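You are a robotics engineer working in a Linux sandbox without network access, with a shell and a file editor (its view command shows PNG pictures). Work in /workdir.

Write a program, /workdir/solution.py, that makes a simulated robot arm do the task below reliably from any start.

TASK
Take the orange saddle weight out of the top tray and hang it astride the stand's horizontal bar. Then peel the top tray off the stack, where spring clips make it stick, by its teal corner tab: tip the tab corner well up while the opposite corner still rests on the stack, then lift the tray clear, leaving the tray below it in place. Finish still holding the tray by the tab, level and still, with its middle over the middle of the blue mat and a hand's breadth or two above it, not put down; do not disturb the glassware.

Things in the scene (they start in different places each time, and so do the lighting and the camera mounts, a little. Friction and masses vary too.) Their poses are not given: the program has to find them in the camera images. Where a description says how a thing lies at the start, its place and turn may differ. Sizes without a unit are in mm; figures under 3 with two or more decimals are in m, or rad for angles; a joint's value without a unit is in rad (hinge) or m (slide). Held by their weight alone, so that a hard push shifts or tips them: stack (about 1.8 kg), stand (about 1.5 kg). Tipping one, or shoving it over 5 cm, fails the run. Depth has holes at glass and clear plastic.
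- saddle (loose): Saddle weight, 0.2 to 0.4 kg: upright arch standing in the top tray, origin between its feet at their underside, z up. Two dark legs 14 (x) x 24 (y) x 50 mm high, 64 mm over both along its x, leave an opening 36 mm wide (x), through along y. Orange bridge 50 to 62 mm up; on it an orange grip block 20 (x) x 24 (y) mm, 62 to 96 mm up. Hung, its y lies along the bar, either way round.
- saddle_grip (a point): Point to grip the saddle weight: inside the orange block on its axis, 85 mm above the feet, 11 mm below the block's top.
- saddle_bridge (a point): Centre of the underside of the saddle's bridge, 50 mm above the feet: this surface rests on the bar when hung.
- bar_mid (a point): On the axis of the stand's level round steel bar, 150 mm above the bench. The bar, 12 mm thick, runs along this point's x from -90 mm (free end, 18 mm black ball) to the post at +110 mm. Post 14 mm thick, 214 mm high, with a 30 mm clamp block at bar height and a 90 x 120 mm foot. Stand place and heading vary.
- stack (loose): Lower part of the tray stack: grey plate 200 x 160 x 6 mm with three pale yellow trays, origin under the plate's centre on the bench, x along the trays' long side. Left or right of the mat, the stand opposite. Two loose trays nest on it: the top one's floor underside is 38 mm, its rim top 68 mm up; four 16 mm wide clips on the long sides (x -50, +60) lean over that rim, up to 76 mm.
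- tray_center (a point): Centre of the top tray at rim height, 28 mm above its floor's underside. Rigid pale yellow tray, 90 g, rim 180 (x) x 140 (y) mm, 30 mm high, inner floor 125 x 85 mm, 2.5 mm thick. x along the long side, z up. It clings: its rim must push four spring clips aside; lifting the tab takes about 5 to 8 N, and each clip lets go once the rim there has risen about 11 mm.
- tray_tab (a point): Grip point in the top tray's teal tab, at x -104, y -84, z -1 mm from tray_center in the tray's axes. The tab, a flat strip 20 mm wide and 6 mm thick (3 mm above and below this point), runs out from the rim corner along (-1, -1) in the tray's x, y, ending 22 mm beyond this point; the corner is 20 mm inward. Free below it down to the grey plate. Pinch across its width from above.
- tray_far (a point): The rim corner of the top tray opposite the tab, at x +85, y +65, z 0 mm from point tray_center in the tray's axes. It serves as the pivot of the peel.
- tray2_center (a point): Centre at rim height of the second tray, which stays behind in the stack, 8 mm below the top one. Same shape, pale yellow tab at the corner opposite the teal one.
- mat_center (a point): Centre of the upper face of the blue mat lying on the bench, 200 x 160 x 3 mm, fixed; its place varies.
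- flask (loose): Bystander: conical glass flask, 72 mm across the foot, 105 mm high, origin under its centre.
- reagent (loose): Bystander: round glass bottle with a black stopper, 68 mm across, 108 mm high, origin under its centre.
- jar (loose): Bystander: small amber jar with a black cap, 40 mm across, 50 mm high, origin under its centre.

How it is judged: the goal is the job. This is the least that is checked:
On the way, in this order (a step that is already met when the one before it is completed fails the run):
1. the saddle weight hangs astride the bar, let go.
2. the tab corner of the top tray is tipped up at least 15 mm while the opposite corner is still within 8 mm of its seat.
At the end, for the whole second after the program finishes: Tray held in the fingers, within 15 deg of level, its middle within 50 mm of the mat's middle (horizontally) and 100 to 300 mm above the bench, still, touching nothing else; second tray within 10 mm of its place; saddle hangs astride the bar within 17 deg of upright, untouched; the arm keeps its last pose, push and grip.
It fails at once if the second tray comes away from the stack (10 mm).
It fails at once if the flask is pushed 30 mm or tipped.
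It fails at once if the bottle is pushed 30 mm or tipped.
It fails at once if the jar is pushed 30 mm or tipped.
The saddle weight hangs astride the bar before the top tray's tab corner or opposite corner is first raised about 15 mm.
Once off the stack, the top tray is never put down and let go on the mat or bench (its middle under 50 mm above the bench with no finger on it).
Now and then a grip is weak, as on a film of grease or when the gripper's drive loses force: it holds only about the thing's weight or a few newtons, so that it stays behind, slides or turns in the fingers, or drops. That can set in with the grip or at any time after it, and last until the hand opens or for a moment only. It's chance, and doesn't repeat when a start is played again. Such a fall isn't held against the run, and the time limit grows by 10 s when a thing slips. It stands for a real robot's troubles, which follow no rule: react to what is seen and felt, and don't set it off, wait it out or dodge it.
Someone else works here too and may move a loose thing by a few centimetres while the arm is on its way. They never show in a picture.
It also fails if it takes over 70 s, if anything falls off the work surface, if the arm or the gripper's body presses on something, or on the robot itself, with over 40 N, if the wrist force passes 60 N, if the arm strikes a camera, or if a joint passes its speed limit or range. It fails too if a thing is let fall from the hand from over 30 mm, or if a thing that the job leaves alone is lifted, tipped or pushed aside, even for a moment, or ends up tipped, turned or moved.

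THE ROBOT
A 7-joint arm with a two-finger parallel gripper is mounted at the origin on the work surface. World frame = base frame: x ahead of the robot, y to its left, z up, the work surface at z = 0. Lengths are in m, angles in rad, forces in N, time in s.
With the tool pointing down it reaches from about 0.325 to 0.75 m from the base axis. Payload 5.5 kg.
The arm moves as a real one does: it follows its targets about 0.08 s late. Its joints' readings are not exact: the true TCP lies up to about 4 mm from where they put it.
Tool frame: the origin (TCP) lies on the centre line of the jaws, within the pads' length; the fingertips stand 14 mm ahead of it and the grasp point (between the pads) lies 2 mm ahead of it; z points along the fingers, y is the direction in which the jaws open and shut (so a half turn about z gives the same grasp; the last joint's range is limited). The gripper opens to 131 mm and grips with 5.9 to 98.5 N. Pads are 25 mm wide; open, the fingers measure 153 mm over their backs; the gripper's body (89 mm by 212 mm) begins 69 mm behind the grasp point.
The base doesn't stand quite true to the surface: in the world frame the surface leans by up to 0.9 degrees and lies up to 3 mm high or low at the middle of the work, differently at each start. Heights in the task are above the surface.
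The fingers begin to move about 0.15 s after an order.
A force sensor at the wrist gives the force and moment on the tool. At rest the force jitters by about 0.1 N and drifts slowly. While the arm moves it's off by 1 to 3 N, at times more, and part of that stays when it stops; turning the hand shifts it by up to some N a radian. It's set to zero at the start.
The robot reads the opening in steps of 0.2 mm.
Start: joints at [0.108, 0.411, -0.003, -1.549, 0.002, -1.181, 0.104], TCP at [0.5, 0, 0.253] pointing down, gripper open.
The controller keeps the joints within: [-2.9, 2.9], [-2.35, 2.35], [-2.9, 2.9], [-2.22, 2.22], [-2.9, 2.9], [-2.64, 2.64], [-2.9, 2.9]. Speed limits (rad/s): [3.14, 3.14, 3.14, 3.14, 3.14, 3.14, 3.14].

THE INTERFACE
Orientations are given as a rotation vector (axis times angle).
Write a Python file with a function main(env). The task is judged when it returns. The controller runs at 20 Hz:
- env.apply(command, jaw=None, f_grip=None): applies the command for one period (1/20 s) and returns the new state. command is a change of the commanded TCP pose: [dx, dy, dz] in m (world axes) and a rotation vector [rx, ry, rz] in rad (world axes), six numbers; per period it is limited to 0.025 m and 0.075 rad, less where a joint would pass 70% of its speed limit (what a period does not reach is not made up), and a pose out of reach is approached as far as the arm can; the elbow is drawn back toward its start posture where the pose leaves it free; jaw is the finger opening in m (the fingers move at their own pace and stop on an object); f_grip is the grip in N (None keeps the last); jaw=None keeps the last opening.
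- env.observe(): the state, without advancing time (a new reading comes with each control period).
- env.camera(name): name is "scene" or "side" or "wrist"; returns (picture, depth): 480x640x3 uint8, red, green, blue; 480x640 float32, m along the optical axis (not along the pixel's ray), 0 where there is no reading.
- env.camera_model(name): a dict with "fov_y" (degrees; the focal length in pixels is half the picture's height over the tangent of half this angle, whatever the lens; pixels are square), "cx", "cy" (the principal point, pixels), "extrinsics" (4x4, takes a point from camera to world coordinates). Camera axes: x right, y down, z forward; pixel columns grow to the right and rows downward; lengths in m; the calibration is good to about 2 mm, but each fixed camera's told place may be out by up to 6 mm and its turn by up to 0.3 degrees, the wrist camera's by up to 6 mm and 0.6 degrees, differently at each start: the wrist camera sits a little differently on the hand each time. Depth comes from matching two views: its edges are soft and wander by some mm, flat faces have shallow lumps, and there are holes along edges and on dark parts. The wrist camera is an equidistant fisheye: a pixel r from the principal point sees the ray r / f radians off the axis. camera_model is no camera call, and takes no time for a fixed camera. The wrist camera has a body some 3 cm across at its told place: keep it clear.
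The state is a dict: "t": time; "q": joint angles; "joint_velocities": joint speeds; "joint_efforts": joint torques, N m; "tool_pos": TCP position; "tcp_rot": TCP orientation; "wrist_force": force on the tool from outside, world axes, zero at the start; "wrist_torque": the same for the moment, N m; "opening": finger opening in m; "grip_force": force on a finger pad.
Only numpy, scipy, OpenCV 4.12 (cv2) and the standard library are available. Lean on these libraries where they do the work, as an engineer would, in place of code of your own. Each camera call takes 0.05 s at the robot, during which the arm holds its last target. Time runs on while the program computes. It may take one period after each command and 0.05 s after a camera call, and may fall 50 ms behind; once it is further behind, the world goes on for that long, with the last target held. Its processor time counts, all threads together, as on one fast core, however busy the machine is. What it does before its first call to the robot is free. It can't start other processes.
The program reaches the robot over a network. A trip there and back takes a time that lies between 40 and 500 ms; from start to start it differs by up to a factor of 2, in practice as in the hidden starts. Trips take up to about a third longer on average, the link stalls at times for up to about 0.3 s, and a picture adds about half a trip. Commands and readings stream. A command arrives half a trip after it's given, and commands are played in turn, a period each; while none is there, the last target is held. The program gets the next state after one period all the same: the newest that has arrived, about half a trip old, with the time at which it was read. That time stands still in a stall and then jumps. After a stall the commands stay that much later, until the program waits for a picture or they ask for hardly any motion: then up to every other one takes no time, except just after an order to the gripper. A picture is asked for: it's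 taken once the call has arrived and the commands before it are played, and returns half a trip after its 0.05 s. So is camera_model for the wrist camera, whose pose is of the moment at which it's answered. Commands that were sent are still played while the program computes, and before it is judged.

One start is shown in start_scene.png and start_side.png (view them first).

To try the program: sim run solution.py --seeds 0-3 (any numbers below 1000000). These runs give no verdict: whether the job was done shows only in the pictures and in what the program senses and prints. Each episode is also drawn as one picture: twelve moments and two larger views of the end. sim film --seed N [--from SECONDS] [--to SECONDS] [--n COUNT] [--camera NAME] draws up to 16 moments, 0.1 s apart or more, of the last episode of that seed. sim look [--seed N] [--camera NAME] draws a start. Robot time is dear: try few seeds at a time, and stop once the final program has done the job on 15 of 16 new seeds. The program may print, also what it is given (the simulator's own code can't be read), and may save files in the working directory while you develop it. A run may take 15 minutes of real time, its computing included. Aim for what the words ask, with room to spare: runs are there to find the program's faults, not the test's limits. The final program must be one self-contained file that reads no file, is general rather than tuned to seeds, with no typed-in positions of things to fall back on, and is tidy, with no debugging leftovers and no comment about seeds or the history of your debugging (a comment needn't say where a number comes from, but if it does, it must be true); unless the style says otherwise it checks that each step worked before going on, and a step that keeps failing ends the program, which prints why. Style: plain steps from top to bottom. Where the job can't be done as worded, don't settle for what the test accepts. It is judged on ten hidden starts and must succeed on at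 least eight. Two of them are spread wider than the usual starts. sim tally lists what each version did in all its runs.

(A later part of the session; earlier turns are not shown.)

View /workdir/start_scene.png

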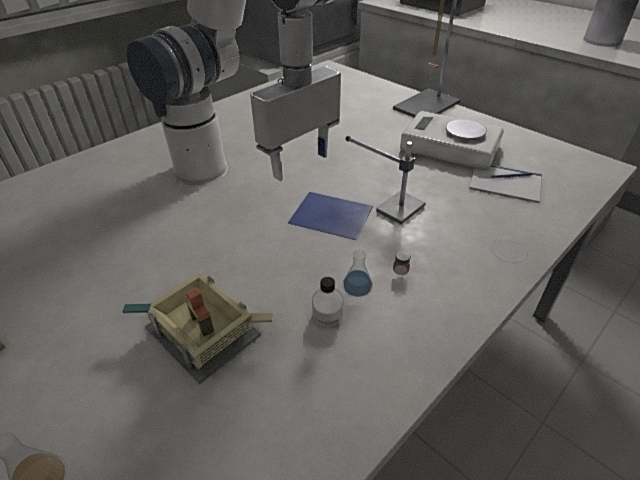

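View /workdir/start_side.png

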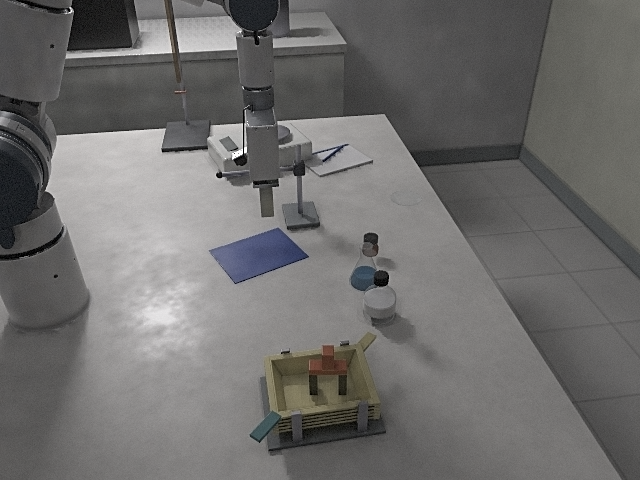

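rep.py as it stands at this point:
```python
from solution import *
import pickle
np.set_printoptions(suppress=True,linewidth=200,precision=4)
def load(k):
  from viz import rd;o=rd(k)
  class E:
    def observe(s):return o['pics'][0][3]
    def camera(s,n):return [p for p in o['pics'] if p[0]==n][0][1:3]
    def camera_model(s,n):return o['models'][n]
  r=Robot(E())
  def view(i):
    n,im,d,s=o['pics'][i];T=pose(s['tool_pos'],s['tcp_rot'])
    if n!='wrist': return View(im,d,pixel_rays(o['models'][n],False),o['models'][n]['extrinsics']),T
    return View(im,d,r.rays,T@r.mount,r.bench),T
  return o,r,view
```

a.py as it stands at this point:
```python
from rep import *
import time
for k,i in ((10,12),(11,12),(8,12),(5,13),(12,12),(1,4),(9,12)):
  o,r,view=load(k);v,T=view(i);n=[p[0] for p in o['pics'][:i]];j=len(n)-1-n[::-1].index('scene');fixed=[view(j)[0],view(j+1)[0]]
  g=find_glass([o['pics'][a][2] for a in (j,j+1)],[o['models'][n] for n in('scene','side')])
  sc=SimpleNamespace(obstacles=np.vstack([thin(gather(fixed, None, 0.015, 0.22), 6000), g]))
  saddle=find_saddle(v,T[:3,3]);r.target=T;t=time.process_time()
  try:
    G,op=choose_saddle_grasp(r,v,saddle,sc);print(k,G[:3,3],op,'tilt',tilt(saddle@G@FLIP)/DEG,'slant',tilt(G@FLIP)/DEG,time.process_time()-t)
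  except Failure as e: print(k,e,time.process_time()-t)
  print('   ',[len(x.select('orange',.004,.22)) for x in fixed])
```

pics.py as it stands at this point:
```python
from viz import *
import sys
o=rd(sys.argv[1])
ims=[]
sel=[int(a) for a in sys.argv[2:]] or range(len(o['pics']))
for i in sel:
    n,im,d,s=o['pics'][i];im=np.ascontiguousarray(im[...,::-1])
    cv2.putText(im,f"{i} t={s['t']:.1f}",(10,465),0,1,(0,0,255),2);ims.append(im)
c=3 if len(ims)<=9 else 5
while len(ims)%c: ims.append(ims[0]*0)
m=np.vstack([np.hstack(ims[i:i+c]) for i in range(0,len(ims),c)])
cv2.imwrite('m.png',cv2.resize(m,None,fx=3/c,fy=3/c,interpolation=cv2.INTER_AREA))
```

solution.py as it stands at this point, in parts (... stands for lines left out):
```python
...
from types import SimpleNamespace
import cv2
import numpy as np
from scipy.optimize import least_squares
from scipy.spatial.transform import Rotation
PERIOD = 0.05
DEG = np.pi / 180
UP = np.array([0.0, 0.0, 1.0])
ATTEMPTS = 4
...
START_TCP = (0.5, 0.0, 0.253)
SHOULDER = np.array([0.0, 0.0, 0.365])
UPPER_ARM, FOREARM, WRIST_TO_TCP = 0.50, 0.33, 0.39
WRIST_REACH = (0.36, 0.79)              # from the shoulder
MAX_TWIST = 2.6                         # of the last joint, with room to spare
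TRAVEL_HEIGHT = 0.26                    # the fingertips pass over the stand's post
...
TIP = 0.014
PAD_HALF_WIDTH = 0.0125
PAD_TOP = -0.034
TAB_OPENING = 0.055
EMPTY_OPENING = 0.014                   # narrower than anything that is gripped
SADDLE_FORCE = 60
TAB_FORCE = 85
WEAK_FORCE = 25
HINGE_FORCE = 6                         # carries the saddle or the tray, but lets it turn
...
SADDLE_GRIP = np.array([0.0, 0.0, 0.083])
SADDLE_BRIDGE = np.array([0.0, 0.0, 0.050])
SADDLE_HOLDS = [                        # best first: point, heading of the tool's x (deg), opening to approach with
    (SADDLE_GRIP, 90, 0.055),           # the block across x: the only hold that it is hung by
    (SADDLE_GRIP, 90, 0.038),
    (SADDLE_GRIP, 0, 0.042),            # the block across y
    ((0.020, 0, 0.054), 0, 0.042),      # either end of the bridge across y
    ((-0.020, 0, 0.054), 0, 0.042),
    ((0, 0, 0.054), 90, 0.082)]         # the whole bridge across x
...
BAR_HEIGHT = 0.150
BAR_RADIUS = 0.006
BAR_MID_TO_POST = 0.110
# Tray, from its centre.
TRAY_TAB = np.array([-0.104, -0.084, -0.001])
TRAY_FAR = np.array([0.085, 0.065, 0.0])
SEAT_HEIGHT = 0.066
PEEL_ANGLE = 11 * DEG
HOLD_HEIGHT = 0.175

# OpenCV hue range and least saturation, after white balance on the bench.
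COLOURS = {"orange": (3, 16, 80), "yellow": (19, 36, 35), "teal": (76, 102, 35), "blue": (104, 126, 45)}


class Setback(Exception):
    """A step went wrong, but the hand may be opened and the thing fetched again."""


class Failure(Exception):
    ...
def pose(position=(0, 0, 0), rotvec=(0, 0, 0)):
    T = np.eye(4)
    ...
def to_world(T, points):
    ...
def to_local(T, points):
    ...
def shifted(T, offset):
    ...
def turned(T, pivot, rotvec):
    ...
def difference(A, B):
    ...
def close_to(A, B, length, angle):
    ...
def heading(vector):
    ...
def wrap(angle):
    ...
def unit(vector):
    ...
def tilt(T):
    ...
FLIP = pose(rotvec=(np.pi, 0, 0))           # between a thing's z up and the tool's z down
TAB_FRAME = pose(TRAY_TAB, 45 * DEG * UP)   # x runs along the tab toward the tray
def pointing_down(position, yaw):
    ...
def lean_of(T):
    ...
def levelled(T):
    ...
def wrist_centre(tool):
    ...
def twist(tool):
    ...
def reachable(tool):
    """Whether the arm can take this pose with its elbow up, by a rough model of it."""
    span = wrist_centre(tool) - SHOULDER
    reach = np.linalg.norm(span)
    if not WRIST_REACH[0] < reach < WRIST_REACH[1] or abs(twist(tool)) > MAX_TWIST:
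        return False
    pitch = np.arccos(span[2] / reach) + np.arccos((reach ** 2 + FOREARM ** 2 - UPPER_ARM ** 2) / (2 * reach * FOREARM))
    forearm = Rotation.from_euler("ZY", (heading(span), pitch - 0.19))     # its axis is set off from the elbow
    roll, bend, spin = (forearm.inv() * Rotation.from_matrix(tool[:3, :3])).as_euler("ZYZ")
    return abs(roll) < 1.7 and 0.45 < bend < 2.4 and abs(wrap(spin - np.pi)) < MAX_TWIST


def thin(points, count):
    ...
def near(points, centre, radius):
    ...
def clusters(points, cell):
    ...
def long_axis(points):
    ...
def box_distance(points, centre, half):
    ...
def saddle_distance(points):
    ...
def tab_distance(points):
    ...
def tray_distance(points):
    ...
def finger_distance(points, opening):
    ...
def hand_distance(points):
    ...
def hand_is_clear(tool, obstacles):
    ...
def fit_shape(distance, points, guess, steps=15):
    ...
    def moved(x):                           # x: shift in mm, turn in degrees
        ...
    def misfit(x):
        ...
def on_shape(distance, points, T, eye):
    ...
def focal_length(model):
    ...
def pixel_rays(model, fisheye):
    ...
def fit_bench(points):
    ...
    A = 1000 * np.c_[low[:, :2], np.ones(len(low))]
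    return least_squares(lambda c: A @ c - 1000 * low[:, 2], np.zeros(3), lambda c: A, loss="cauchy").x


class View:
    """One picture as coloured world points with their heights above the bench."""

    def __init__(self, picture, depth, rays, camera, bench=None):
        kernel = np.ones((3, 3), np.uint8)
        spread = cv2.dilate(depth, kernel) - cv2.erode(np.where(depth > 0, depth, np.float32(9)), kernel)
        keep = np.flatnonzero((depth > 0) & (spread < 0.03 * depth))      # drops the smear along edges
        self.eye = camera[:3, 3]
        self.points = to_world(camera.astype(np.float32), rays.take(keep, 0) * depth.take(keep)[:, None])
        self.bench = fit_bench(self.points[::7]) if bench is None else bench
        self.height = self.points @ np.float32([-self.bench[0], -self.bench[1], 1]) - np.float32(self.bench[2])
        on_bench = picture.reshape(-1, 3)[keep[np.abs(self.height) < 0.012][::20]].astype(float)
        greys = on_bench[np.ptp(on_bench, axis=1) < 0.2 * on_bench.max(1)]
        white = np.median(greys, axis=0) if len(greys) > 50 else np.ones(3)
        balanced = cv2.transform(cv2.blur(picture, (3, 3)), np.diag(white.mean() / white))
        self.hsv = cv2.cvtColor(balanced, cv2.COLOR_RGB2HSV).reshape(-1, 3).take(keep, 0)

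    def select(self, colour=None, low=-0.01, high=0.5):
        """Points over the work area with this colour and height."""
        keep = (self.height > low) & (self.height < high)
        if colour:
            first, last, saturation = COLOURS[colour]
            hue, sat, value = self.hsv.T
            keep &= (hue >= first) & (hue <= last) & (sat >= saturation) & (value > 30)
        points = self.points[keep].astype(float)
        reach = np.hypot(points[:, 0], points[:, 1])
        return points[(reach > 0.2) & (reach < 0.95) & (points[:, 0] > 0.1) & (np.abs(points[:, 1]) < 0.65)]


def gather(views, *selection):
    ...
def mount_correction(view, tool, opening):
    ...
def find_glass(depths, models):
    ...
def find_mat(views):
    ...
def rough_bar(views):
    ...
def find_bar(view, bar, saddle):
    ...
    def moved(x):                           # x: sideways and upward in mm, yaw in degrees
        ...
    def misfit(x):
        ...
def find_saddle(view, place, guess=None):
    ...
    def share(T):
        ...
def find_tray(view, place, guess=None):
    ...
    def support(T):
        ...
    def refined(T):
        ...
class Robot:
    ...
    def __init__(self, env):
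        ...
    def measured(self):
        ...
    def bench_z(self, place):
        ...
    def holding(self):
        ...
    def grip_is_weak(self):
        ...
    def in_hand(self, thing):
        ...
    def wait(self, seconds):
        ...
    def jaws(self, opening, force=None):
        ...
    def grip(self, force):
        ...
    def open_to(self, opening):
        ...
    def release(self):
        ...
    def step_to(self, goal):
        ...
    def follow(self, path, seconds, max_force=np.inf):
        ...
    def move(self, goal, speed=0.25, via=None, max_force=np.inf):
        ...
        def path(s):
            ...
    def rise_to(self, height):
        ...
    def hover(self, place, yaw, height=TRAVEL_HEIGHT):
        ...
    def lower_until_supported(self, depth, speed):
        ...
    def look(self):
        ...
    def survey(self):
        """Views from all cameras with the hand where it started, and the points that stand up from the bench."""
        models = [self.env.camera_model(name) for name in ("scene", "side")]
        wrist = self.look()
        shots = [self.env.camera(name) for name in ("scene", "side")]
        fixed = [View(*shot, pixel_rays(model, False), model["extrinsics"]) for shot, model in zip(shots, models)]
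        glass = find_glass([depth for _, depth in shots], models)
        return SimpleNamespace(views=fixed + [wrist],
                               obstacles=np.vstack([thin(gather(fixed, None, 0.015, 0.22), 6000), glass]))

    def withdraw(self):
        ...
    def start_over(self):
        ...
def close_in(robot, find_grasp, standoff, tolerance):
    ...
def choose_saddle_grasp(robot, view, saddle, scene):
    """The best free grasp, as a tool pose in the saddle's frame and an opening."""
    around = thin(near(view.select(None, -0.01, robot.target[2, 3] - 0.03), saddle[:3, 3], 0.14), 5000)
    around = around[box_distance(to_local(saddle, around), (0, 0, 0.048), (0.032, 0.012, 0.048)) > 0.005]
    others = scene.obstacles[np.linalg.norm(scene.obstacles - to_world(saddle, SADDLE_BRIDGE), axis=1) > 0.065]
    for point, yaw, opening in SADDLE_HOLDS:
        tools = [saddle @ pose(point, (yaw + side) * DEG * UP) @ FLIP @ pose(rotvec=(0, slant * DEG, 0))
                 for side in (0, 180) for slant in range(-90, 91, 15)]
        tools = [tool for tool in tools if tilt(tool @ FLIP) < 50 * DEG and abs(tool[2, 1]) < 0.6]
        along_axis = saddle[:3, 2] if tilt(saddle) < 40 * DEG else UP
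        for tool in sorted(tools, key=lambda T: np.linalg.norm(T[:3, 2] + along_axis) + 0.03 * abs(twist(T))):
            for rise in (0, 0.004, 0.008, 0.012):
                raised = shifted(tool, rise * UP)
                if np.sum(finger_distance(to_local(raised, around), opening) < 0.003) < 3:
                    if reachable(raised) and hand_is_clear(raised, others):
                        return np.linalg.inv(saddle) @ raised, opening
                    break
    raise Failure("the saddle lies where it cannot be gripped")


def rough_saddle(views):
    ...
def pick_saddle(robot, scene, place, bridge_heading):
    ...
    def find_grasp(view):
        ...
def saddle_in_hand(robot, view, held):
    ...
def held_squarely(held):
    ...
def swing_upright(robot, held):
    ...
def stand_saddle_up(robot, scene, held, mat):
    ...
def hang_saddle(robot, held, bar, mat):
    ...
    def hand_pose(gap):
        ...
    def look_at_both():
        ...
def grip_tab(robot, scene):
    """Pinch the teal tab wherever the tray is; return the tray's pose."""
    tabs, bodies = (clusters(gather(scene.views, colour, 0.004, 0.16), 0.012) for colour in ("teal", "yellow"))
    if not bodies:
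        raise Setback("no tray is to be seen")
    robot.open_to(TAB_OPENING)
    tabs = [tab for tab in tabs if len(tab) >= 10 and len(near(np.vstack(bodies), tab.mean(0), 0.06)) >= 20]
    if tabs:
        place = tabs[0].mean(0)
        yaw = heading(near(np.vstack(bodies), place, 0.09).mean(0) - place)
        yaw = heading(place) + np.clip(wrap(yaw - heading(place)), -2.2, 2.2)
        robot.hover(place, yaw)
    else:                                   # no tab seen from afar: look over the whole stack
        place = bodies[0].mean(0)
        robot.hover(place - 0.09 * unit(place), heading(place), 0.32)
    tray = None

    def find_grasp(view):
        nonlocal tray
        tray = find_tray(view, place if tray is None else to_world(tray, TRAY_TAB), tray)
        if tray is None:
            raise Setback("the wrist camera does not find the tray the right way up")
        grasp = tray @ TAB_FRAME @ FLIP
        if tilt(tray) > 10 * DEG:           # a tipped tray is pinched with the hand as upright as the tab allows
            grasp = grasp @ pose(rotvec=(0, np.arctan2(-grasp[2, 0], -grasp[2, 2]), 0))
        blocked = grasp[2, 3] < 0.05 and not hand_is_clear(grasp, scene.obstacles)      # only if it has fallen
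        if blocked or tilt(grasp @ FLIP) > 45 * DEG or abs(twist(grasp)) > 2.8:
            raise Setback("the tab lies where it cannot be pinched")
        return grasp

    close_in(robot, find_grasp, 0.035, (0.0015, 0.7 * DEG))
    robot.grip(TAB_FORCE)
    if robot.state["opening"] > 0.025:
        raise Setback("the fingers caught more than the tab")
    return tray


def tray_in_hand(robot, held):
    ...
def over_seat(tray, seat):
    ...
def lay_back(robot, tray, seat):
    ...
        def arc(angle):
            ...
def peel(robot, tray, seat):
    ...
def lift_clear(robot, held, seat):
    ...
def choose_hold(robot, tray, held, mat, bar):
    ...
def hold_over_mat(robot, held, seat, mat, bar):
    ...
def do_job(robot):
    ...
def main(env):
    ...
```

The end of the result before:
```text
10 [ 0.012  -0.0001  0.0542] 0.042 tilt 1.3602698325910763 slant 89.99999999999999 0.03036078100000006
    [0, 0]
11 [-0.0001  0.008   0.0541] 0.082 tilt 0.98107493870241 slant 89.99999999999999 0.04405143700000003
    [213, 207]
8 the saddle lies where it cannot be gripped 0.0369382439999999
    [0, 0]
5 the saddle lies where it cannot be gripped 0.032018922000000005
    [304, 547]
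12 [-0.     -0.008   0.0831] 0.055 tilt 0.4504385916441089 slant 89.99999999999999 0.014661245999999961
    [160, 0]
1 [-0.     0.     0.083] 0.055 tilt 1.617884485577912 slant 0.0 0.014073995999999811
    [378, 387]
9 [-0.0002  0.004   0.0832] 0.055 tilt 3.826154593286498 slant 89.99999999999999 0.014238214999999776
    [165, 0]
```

```bash
cd /workdir; cat > a.py <<'E'
from rep import *
o,r,view=load(8);v,T=view(12);fixed=[view(10)[0],view(11)[0]]
print([p[0] for p in o['pics']][:14])
saddle=find_saddle(v,T[:3,3]);print(saddle)
g=find_glass([o['pics'][i][2] for i in (10,11)],[o['models'][n] for n in('scene','side')])
obs=np.vstack([thin(gather(fixed, None, 0.015, 0.22), 6000), g])
around = thin(near(v.select(None, -0.01, T[2, 3] - 0.03), saddle[:3, 3], 0.14), 5000)
around = around[box_distance(to_local(saddle, around), (0, 0, 0.048), (0.032, 0.012, 0.048)) > 0.005]
others = obs[np.linalg.norm(obs - to_world(saddle, SADDLE_BRIDGE), axis=1) > 0.065]
for point,yaw,op in SADDLE_HOLDS[2:5]:
 for side in (0,180):
  for slant in (-90,90):
      tool = saddle @ pose(point, (yaw+side) * DEG * UP) @ FLIP @ pose(rotvec=(0, slant*DEG, 0))
      if tilt(tool@FLIP)>56*DEG: continue
      bad=others[hand_distance(to_local(tool,others))<.012]
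      print(point,slant,reachable(tool),round(twist(tool),2),[int(np.sum(finger_distance(to_local(shifted(tool,rise*UP), around), op) < 0.003)) for rise in (0,.004,.008,.012)],len(bad),bad[:2].ravel())
for f in fixed:
  k=np.linalg.norm(f.points-to_world(saddle,np.array([0,0,.075])),axis=1)<.03
  k&=f.height>.01
  print(k.sum(),f.bench,f.hsv[k][::max(1,k.sum()//14)].tolist())
E
python3 a.py; python3 pics.py 8 10 11 12
```

View /workdir/m.png

```text
['wrist', 'wrist', 'scene', 'side', 'wrist', 'wrist', 'wrist', 'wrist', 'wrist', 'wrist', 'scene', 'side', 'wrist', 'wrist']
[[ 0.0351 -0.3134 -0.949   0.4913]
 [-0.     -0.9496  0.3135  0.0954]
 [-0.9994 -0.011  -0.0333  0.0372]
 [ 0.      0.      0.      1.    ]]
[0.    0.    0.083] 90 False 2.53 [0, 0, 0, 0] 0 []
[0.    0.    0.083] -90 False -0.61 [0, 0, 0, 0] 0 []
(0.02, 0, 0.054) 90 False 2.57 [67, 44, 3, 3] 58 [0.5027 0.2026 0.0733 0.5014 0.1913 0.075 ]
(0.02, 0, 0.054) -90 False -0.58 [67, 44, 3, 3] 58 [0.5027 0.2026 0.0733 0.5014 0.1913 0.075 ]
(-0.02, 0, 0.054) 90 True 2.56 [3, 3, 3, 3] 0 []
(-0.02, 0, 0.054) -90 True -0.58 [3, 3, 3, 3] 0 []
89 [-0.0067  0.0078  0.0049] [[6, 47, 113], [6, 69, 103], [8, 76, 108], [7, 73, 102], [7, 68, 97], [9, 57, 89], [9, 47, 93], [8, 43, 94], [8, 40, 95], [6, 43, 83], [5, 39, 85], [5, 35, 88], [3, 41, 69], [3, 42, 67], [3, 45, 51]]
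216 [-0.0133  0.0113  0.0168] [[7, 31, 148], [6, 45, 154], [6, 44, 152], [7, 56, 104], [6, 65, 83], [10, 8, 94], [5, 50, 97], [5, 61, 92], [7, 58, 92], [5, 33, 94], [6, 43, 94], [6, 47, 87], [6, 39, 97], [5, 38, 87], [0, 12, 84]]
```

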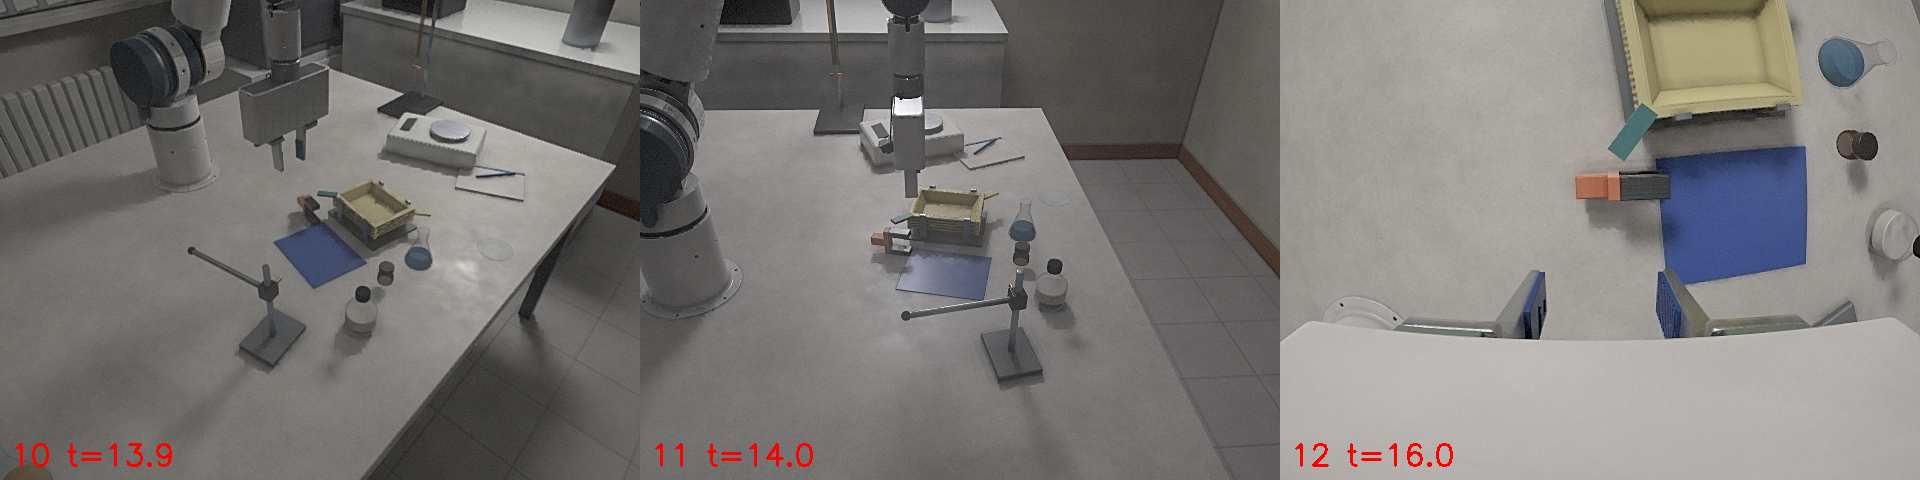

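```bash
cd /workdir; sed -i 's/0.45 < bend < 2.4/0.25 < bend < 2.4/; s/opening) < 0.003) < 3:/opening) < 0.003) < 6:/' solution.py; cat > a.py <<'E'
from rep import *
import solution as S,glob
for k in (0,1,2,3,4,5,6,7,8,9,11):
  o,r,view=load(k);n=[p[0] for p in o['pics']];i=n.index('scene');v,T=view(i+2)
  sad=find_saddle(v,T[:3,3]);tr=find_tray(v,T[:3,3])
  if tr is None: print(k,'no tray in view');tr=find_tray(view(0)[0],T[:3,3])
  out=[]
  for f in (view(i)[0],view(i+1)[0],v):
    P=f.points.astype(float);c=np.linalg.norm(P-sad[:3,3],axis=1)<.2;P=P[c];H=f.hsv[c];h=f.height[c]
    a=(np.linalg.norm(P[:,:2]-sad[:2,3],axis=1)<.03)&(h>.1)
    y=(np.linalg.norm(P[:,:2]-tr[:2,3],axis=1)<.07)&(h>.035)&(h<.07)&(np.linalg.norm(P[:,:2]-sad[:2,3],axis=1)>.04)
    t=(np.linalg.norm(P[:,:2]-to_world(tr,TRAY_TAB)[:2],axis=1)<.014)&(h>.06)
    q=lambda m:'%3d/%3d,%3d'%(np.median(H[m,0]),*np.percentile(H[m,1],[15,50])) if m.any() else '     -     '
    out.append(' '.join(map(q,(a,y,t))))
  print(k,' | '.join(out))
  S.COLOURS.update(orange=(2,14,40),teal=(70,104,18),yellow=(18,36,24))
  V=[view(i)[0],view(i+1)[0]]
  print('      ',{c:[(len(x),int(1000*np.linalg.norm(x.mean(0)[:2]-p[:2]))) for x in clusters(gather(V,c,.004,.22),.012)[:3]] for c,p in (('orange',sad[:3,3]),('yellow',tr[:3,3]),('teal',to_world(tr,TRAY_TAB)))})
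  S.COLOURS.update(orange=(3,16,80),teal=(76,102,35),yellow=(19,36,35))
E
python3 a.py
```

```text
0  10/113,123  25/ 60, 70  92/ 68, 79 |  10/124,133  25/ 68, 78  91/ 55, 84 |  10/118,125  25/ 68, 74  91/ 60, 64
       {'orange': [(878, 9), (2, 222)], 'yellow': [(8440, 10), (5, 124), (5, 139)], 'teal': [(425, 2), (49, 930), (12, 65)]}
1   9/112,124  24/ 57, 64  94/ 70, 78 |   9/ 60,112  25/ 41, 52  95/ 49, 53 |   9/119,125  25/ 62, 71  94/ 85, 89
       {'orange': [(909, 8)], 'yellow': [(8429, 15), (3, 154), (2, 306)], 'teal': [(393, 4), (26, 932), (4, 480)]}
2   9/ 84, 93  26/ 47, 60  92/ 42, 49 |   7/ 33, 83  27/ 23, 44  93/ 21, 23 |   9/125,131  27/ 65, 71  92/ 84, 89
       {'orange': [(392, 9)], 'yellow': [(3767, 20), (1, 511)], 'teal': [(1329, 515), (125, 2), (32, 456)]}
3  11/106,119  24/ 58, 71  92/ 64, 69 |  10/ 37,110  25/ 32, 61  90/ 22, 27 |  11/130,136  25/ 69, 76  92/ 88, 92
       {'orange': [(459, 10), (3, 85)], 'yellow': [(4941, 16), (7, 490), (2, 149)], 'teal': [(149, 7), (122, 515), (21, 549)]}
4   8/116,125  24/ 59, 66  94/ 67, 77 |   9/118,129  24/ 62, 68  94/ 83, 89 |   8/132,136  25/ 67, 73  93/ 88, 93
       {'orange': [(1029, 8), (2, 50)], 'yellow': [(11491, 10), (2, 154)], 'teal': [(504, 1), (100, 1074), (3, 63)]}
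5   9/ 43, 69  23/ 32, 50  93/ 14, 17 |   9/ 95,122  24/ 60, 77  93/ 47, 64 |  10/128,134  25/ 69, 75  92/ 82, 87
       {'orange': [(483, 11), (3, 72), (1, 56)], 'yellow': [(4320, 22), (3, 178), (2, 226)], 'teal': [(175, 473), (134, 8), (18, 355)]}
6   9/ 70, 86  24/ 41, 53  95/ 48, 50 |   9/ 65, 82  23/ 30, 42 100/ 18, 19 |   9/123,127  24/ 64, 72  95/ 92, 99
       {'orange': [(490, 17), (1, 66)], 'yellow': [(3550, 27), (3, 559)], 'teal': [(140, 9), (1, 90), (1, 90)]}
7  10/113,122  25/ 53, 62  93/ 75, 83 |   9/ 70, 91  25/ 34, 50  96/ 53, 65 |   9/120,124  24/ 61, 66  95/ 69, 71
       {'orange': [(906, 5)], 'yellow': [(8381, 6), (4, 138), (1, 127)], 'teal': [(415, 5), (76, 934), (45, 641)]}
8   9/ 75, 81  25/ 38, 51  95/ 44, 50 |   8/ 57, 64  26/ 27, 37  98/ 24, 26 |   9/126,131  26/ 61, 68  92/ 83, 89
       {'orange': [(482, 11)], 'yellow': [(3548, 18), (1, 457), (1, 462)], 'teal': [(1754, 463), (150, 8), (8, 474)]}
9   9/111,123  25/ 59, 62  92/ 51, 66 |   8/ 48, 75  26/ 34, 46  92/ 38, 41 |   8/133,138  25/ 65, 70  95/ 97,101
       {'orange': [(350, 17), (1, 230)], 'yellow': [(3904, 21), (4, 560), (2, 141)], 'teal': [(2576, 570), (168, 4), (43, 434)]}
11  10/114,126  23/ 60, 70  93/ 68, 73 |  10/121,130  22/ 64, 72  94/ 72, 79 |   9/127,133  23/ 66, 74  94/ 77, 82
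       {'orange': [(810, 4), (5, 356), (1, 68)], 'yellow': [(8154, 8), (9, 162), (2, 149)], 'teal': [(307, 4), (51, 895), (11, 573)]}
```

```bash
cd /workdir; python3 - <<'E'
s=open('solution.py').read()
def rep(a,b):
    global s
    assert s.count(a)==1,a
    s=s.replace(a,b)
rep('''# OpenCV hue range and least saturation, after white balance on the bench.
COLOURS = {"orange": (3, 16, 80), "yellow": (19, 36, 35), "teal": (76, 102, 35), "blue": (104, 126, 45)}
''','''# OpenCV hue range and least saturation, after white balance on the bench. From afar, glare washes colours out.
WRIST_COLOURS = {"orange": (3, 16, 75), "yellow": (19, 36, 35), "teal": (76, 102, 35), "blue": (104, 126, 45)}
FIXED_COLOURS = {"orange": (2, 14, 42), "yellow": (18, 36, 26), "teal": (76, 102, 30), "blue": (104, 126, 40)}
''')
rep("def __init__(self, picture, depth, rays, camera, bench=None):","def __init__(self, picture, depth, rays, camera, bench=None, colours=WRIST_COLOURS):")
rep("        self.eye = camera[:3, 3]\n","        self.eye, self.colours = camera[:3, 3], colours\n")
rep("= COLOURS[colour]","= self.colours[colour]")
rep('''        fixed = [View(*shot, pixel_rays(model, False), model["extrinsics"]) for shot, model in zip(shots, models)]
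''','''        fixed = [View(*shot, pixel_rays(model, fisheye=False), model["extrinsics"], colours=FIXED_COLOURS)
                 for shot, model in zip(shots, models)]
''')
rep("colour, 0.004, 0.16)","colour, 0.015, 0.16)")
open('solution.py','w').write(s)
E
mk(){ (cat solution.py wrap.py inj.py; echo "PLAN=$1") > dev.py; }; F(){ grep -v "find_bar\|mount_\|rough_" | sed 's/err \[[^]]*\]//; s/array//g' | cut -c1-150; }
mk "[('hang_saddle',32,'drop',5)]"; sim run dev.py --seeds 10 | grep -v find_tray | F;  sim run dev.py --seeds 12 | grep -v find_tray | F
mk "[('peel',20,'weak',0)]"; sim run dev.py --seeds 13 | grep -v find_saddle | F | sed '4,12d'
mk "[('hold_over_mat',12,'weak',0),('lay_back',28,'flick',2)]"; sim run dev.py --seeds 14 | grep -v find_saddle | F | sed '4,12d'
```

```text
seed 10: ran (20.85 s, 0.35 s of it while the program computed)
  peaks (forces smoothed over 0.04 s; joint_speed as a share of its limit): {'wrist_N': 3.97, 'joint_speed': 0.27}
  printed:
    look#1 t=0.8 [497.   1. 250.]  F [ 0.  -0.1  0. ] op 131.1 g 0 q7 0.10
    look#4 t=3.0 [583. 180. 260.]  F [ 0.  -0.1  0.1] op 131.1 g 0 q7 -0.56
        find_saddle (([593.5, 215.3,  43.3]), ([142.3,  -0.9,   0.2]))
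    look#5 t=4.4 [593. 214. 167.]  F [-0.1 -0.4 -0.3] op 55.0 g 0 q7 -0.38
        find_saddle (([595.4, 213.4,  43.2]), ([146.9,  -1.1,  -0.2]))
    look#6 t=6.0 [595. 211. 125.]  F [ 0.  -0.1 -0. ] op 55.0 g 0 q7 -0.47
        find_saddle (([594.4, 213.2,  42.7]), ([146.6,  -1.1,   0.1]))
    look#7 t=7.6 [597. 213. 151.]  F [-0.  -0.3 -2.3] op 19.8 g 60 q7 -0.48
        find_saddle (([595. , 213.3,  69.3]), ([146.7,  -0.6,   0.4]))
    INJECT hang_saddle drop 9.1417
    look#8 t=11.2 [ 580. -257.  273.]  F [ 0.1 -0.2 -0.2] op 0.5 g 0 q7 -0.51
    Saddle: the saddle has slipped from the fingers.
    look#9 t=13.7 [500.  -1. 259.]  F [-0.1 -0.4 -0.1] op 55.0 g 0 q7 0.10
    look#12 t=15.6 [461. 145. 260.]  F [-0.2 -0.2 -0.1] op 55.0 g 0 q7 0.41
        find_saddle None
    Saddle: the wrist camera does not find the saddle.
    look#13 t=17.4 [500.  -1. 259.]  F [ 0.2 -0.4  0.1] op 55.0 g 0 q7 0.10
    look#16 t=19.3 [464. 129. 261.]  F [-0.2 -0.3  0.2] op 55.0 g 0 q7 -0.11
        find_saddle (([547.4,  97.8,  39.6]), ([-113.7,   82.6,  105.5]))
    Stopped: the saddle lies where it cannot be gripped.
    saved 13
seed 10 drawn, picture: /workdir/pics/film_17_10.png
1 run
seed 12: ran (52.18 s, 0.33 s of it while the program computed)
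  peaks (forces smoothed over 0.04 s; joint_speed as a share of its limit): {'wrist_N': 8.1, 'joint_speed': 0.52}
  printed:
    look#1 t=0.9 [499.   1. 249.]  F [-0.1 -0.2  0.2] op 131.1 g 0 q7 0.10
    look#4 t=3.8 [ 498. -170.  259.]  F [-0.2 -0.   0.1] op 131.1 g 0 q7 1.17
        find_saddle (([ 502.1, -203.4,   43.3]), ([-176.5,    1.1,   -0. ]))
    look#5 t=5.3 [ 500. -203.  166.]  F [0.1 0.1 0.2] op 55.0 g 0 q7 1.16
        find_saddle (([ 501.8, -205.3,   43.1]), ([-176.4,    0.9,    0.5]))
    look#6 t=6.7 [ 499. -204.  123.]  F [0.  0.  0.3] op 55.0 g 0 q7 1.18
        find_saddle (([ 501.1, -204.3,   41.9]), ([-176.9,    1. ,   -0.1]))
    look#7 t=8.4 [ 501. -205.  151.]  F [ 0.1 -0.1 -3.7] op 19.8 g 60 q7 1.20
        find_saddle (([ 503.5, -204.1,   67.9]), ([-176.5,    0.5,   -0.3]))
    INJECT hang_saddle drop 9.9167
    look#8 t=12.1 [591. 238. 279.]  F [-0.1  0.   0.4] op 0.5 g 0 q7 0.81
    Saddle: the saddle has slipped from the fingers.
    look#9 t=14.7 [499.  -0. 260.]  F [-0.2  0.1  0.4] op 55.0 g 0 q7 0.14
    look#12 t=17.1 [473. 124. 259.]  F [-0.   0.1  0.1] op 55.0 g 0 q7 1.49
        find_saddle (([529.5,  48.4,  14.6]), ([-140.5,    0.7,   90.1]))
    look#13 t=19.2 [476. 113.  64.]  F [0.  0.5 0.4] op 55.0 g 0 q7 1.19
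        find_saddle (([527.3,  48.3,  14.3]), ([-139.8,    0.7,   90.4]))
    look#14 t=20.7 [473. 112.  21.]  F [-0.1  0.3  0.2] op 55.0 g 0 q7 1.17
        find_saddle (([527.7,  47.6,  15.1]), ([-139.8,    0.6,   90.5]))
    look#15 t=22.4 [474. 112.  47.]  F [-0.2 -0.1 -3.4] op 19.8 g 60 q7 1.17
        find_saddle (([528.8,  47.9,  40.7]), ([-140.1,    0.9,   90.2]))
    look#16 t=24.8 [474. 111. 131.]  F [-0.1  0.  -3.3] op 19.8 g 60 q7 1.17
        find_saddle (([484.6, 102.6,  40.3]), ([-140.1,    1.1,   12.8]))
    look#17 t=27.5 [599. 236. 287.]  F [-0.3 -0.1 -3.3] op 19.8 g 60 q7 0.75
        find_saddle (([591.9, 237.2, 195.5]), ([-101.5,    0.3,   -0.1]))
    look#18 t=28.6 [604. 241. 257.]  F [-0.2 -0.1 -3.5] op 19.8 g 60 q7 0.73
        find_saddle (([597.5, 242. , 165.1]), ([-100.7,    0.3,   -0. ]))
    look#19 t=31.0 [605. 237. 211.]  F [-0.4 -0.  -3.5] op 19.8 g 60 q7 0.71
        find_saddle (([598.9, 238.7, 119.5]), ([-100.2,    0.2,    0.2]))
    look#20 t=34.3 [605. 239. 198.]  F [-2.3 -0.3  7.8] op 19.8 g 60 q7 0.71
        find_saddle (([598.1, 240.5, 106. ]), ([-100.9,    0.2,   -0.2]))
    look#21 t=36.2 [605. 241. 279.]  F [-0.1  0.1  0.2] op 55.0 g 0 q7 0.74
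        find_saddle (([599.7, 240.5, 106.4]), ([-100.7,   -1.4,    1. ]))
    The saddle hangs 1.7 deg from upright, 1.7 mm off centre.
    look#22 t=39.2 [ 362. -260.  260.]  F [-0.  -0.2  0.4] op 55.0 g 0 q7 -1.07
    look#23 t=40.9 [ 365. -262.  101.]  F [-0.2  0.1  0.4] op 55.0 g 0 q7 -1.16
    look#24 t=42.3 [ 365. -261.   66.]  F [-0.2 -0.2  0.5] op 55.0 g 0 q7 -1.17
    look#25 t=45.5 [ 369. -260.  115.]  F [-1.3 -2.5  0.4] op 19.0 g 85 q7 -0.93
    The tab is 49 mm up, the far corner -0.1 mm.
    look#26 t=47.1 [ 370. -260.  155.]  F [-0.1 -0.1 -0.6] op 19.0 g 85 q7 -0.94
    look#27 t=48.1 [ 368. -262.  175.]  F [-0.  -0.  -0.5] op 19.0 g 85 q7 -1.15
    look#28 t=50.7 [376.  87. 174.]  F [-0.1 -0.3 -0.5] op 19.0 g 85 q7 -0.10
    The tray is held 0.0 deg from level, 175 mm above the bench and 0 mm from the mat's middle.
    Done.
    saved 14
seed 12 drawn, picture: /workdir/pics/film_18_12.png
1 run
seed 13: ran (47.64 s, 0.15 s of it while the program computed)
  peaks (forces smoothed over 0.04 s; joint_speed as a share of its limit): {'wrist_N': 5.89, 'joint_speed': 0.49}; upsets: ['stand was moved 32 mm at
  printed:
    look#12 t=20.1 [455. 230. 269.]  F [0.2 0.1 0. ] op 55.0 g 0 q7 0.81
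    The saddle hangs 0.6 deg from upright, 1.2 mm off centre.
    look#13 t=22.9 [ 343. -261.  260.]  F [ 0.4 -0.1 -0.2] op 55.0 g 0 q7 -1.07
        find_tray (([ 458.6, -191. ,   68. ]), ([-7.7, -0.1,  0.4]))
    look#14 t=24.6 [ 344. -261.  100.]  F [ 0.6 -0.5  0.3] op 55.0 g 0 q7 -1.26
        find_tray (([ 457.7, -190.9,   67.9]), ([-7.3, -0.2,  0.3]))
    look#15 t=25.8 [ 344. -261.   65.]  F [ 0.2 -0.3  0.2] op 55.0 g 0 q7 -1.28
        find_tray (([ 457.2, -190.7,   67.8]), ([-7.4, -0.1,  0.4]))
    INJECT peel weak 27.325
    look#16 t=29.0 [ 348. -259.  113.]  F [-0.6 -2.1 -0.1] op 20.0 g 6 q7 -1.02
        find_tray (([ 459.4, -191. ,   89.1]), ([-7.8,  8.5, -7.2]))
    Tray: the tray slipped in the fingers and is laid back on the stack.
    look#17 t=33.6 [500.   0. 260.]  F [ 0.1 -0.2 -0.2] op 55.0 g 0 q7 0.10
    look#20 t=35.9 [ 340. -261.  260.]  F [ 0.1 -0.1 -0.1] op 55.0 g 0 q7 -1.08
        find_tray (([ 457.3, -191.7,   74. ]), ([-7.5, -0.1, -4.4]))
    look#21 t=37.4 [ 344. -259.  114.]  F [ 0.1 -0.3  0. ] op 55.0 g 0 q7 -1.12
        find_tray (([ 455.8, -191.5,   73.6]), ([-7.1, -0.1, -4.5]))
    look#22 t=38.7 [ 340. -262.   78.]  F [ 0.2 -0.4  0.2] op 55.0 g 0 q7 -1.15
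        find_tray (([ 455.4, -191.8,   73.3]), ([-7.2, -0. , -4.4]))
    look#23 t=41.9 [ 345. -260.  114.]  F [ 0.4 -0.  -0.2] op 19.0 g 85 q7 -0.98
        find_tray (([ 457.5, -191. ,   89.2]), ([-7.4,  6.7, -9.8]))
    The tab is 48 mm up, the far corner 0.0 mm.
    look#24 t=43.4 [ 347. -260.  154.]  F [ 0.5 -0.3 -0.8] op 19.0 g 85 q7 -0.98
        find_tray (([ 458.3, -190.5,  128.4]), ([ -7.,   7., -10.]))
    look#25 t=44.3 [ 345. -262.  175.]  F [ 0.1 -0.4 -1. ] op 19.0 g 85 q7 -1.26
        find_tray (([ 458.3, -190.9,  176.3]), ([-6.6, -0. , -0.1]))
    look#26 t=46.2 [428. -33. 174.]  F [ 0.3 -0.5 -0.8] op 19.0 g 85 q7 -0.66
        find_tray (([541.3,  38.1, 175.8]), ([-6.4,  0. ,  0.1]))
    The tray is held 0.1 deg from level, 174 mm above the bench and 1 mm from the mat's middle.
    Done.
    saved 15
seed 13 drawn, picture: /workdir/pics/film_19_13.png
1 run
seed 14: stopped at 48.69 s: the force at the wrist passed 60 N (48.69 s, 0.24 s of it while the program computed)
  peaks (forces smoothed over 0.04 s; joint_speed as a share of its limit): {'wrist_N': 70.57, 'joint_speed': 0.54}
  printed:
    look#12 t=18.8 [580. 264. 267.]  F [-0.  -0.1 -0.1] op 55.0 g 0 q7 0.48
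    The saddle hangs 1.8 deg from upright, -0.4 mm off centre.
    look#13 t=21.7 [ 420. -269.  260.]  F [ 0.3 -0.1 -0.1] op 55.0 g 0 q7 -1.44
        find_tray (([ 499.2, -165.5,   67.6]), ([12.8, -0.5,  0. ]))
    look#14 t=23.3 [ 416. -271.  100.]  F [-0.  -0.1  0.2] op 55.0 g 0 q7 -1.50
        find_tray (([ 499.8, -166.6,   67.5]), ([13.2, -0.5, -0. ]))
    look#15 t=24.6 [ 417. -272.   65.]  F [-0.  0. -0.] op 55.0 g 0 q7 -1.51
        find_tray (([ 500.2, -166.2,   67.3]), ([13.1, -0.6, -0. ]))
    look#16 t=27.7 [ 421. -270.  115.]  F [ 1.  -0.9 -0.8] op 19.0 g 85 q7 -1.27
        find_tray (([ 502.5, -165.9,   89.5]), ([12.3,  8.5, -7.6]))
    The tab is 50 mm up, the far corner 0.3 mm.
    look#17 t=29.2 [ 421. -269.  154.]  F [ 0.2 -0.3 -1. ] op 19.0 g 85 q7 -1.28
        find_tray (([ 502.1, -164.7,  128.4]), ([12.6,  8.8, -7.6]))
    look#18 t=30.1 [ 419. -271.  174.]  F [ 0.   0.  -1.1] op 19.0 g 85 q7 -1.51
        find_tray (([ 502. , -165. ,  174.8]), ([13.5,  0.1, -0.1]))
    INJECT hold_over_mat weak 30.6917
    look#19 t=31.9 [467. -60. 173.]  F [ 0.3  0.1 -1. ] op 20.0 g 6 q7 -1.06
        find_tray None
    look#20 t=32.5 [467. -62. 174.]  F [ 0.1  0.1 -0.9] op 20.0 g 6 q7 -1.06
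        find_tray (([544.6,  -3.2, 112. ]), ([ -2.3,  18.7, -30.7]))
    look#21 t=34.3 [467. -61. 370.]  F [-0.1 -0.  -0.9] op 20.0 g 6 q7 -1.04
        find_tray (([533.6,  20.4, 289.5]), ([  6.6,  26. , -28.7]))
    INJECT lay_back flick 34.5167
    Tray: the tray slipped in the fingers and is laid back on the stack.
    look#22 t=44.0 [501.   0. 261.]  F [ 0.1 -0.  -0.3] op 55.0 g 0 q7 0.08
    look#25 t=46.1 [ 369. -114.  259.]  F [0.2 0.1 0.1] op 55.0 g 0 q7 -0.15
        find_tray (([454.7,  -2.4,  31.6]), ([12.9, -3.2,  0.1]))
    ine 536, in follow
        self.step_to(path(s))
        ~~~~~~~~~~~~^^^^^^^^^
      File "/workdir/dev.py", line 523, in step_to
        self.state = self.env.apply(difference(self.target, goal))
                     ~~~~~~~~~~~~~~^^^^^^^^^^^^^^^^^^^^^^^^^^^^^^^
      File "/workdir/dev.py", line 1039, in apply
        st=s.e.apply(c, jaw=jaw, f_grip=f_grip); s.log.append((np.(c),jaw,f_grip,st)); return st
    Over: ended
    
    saved 16
seed 14 drawn, picture: /workdir/pics/film_20_14.png
1 run
```

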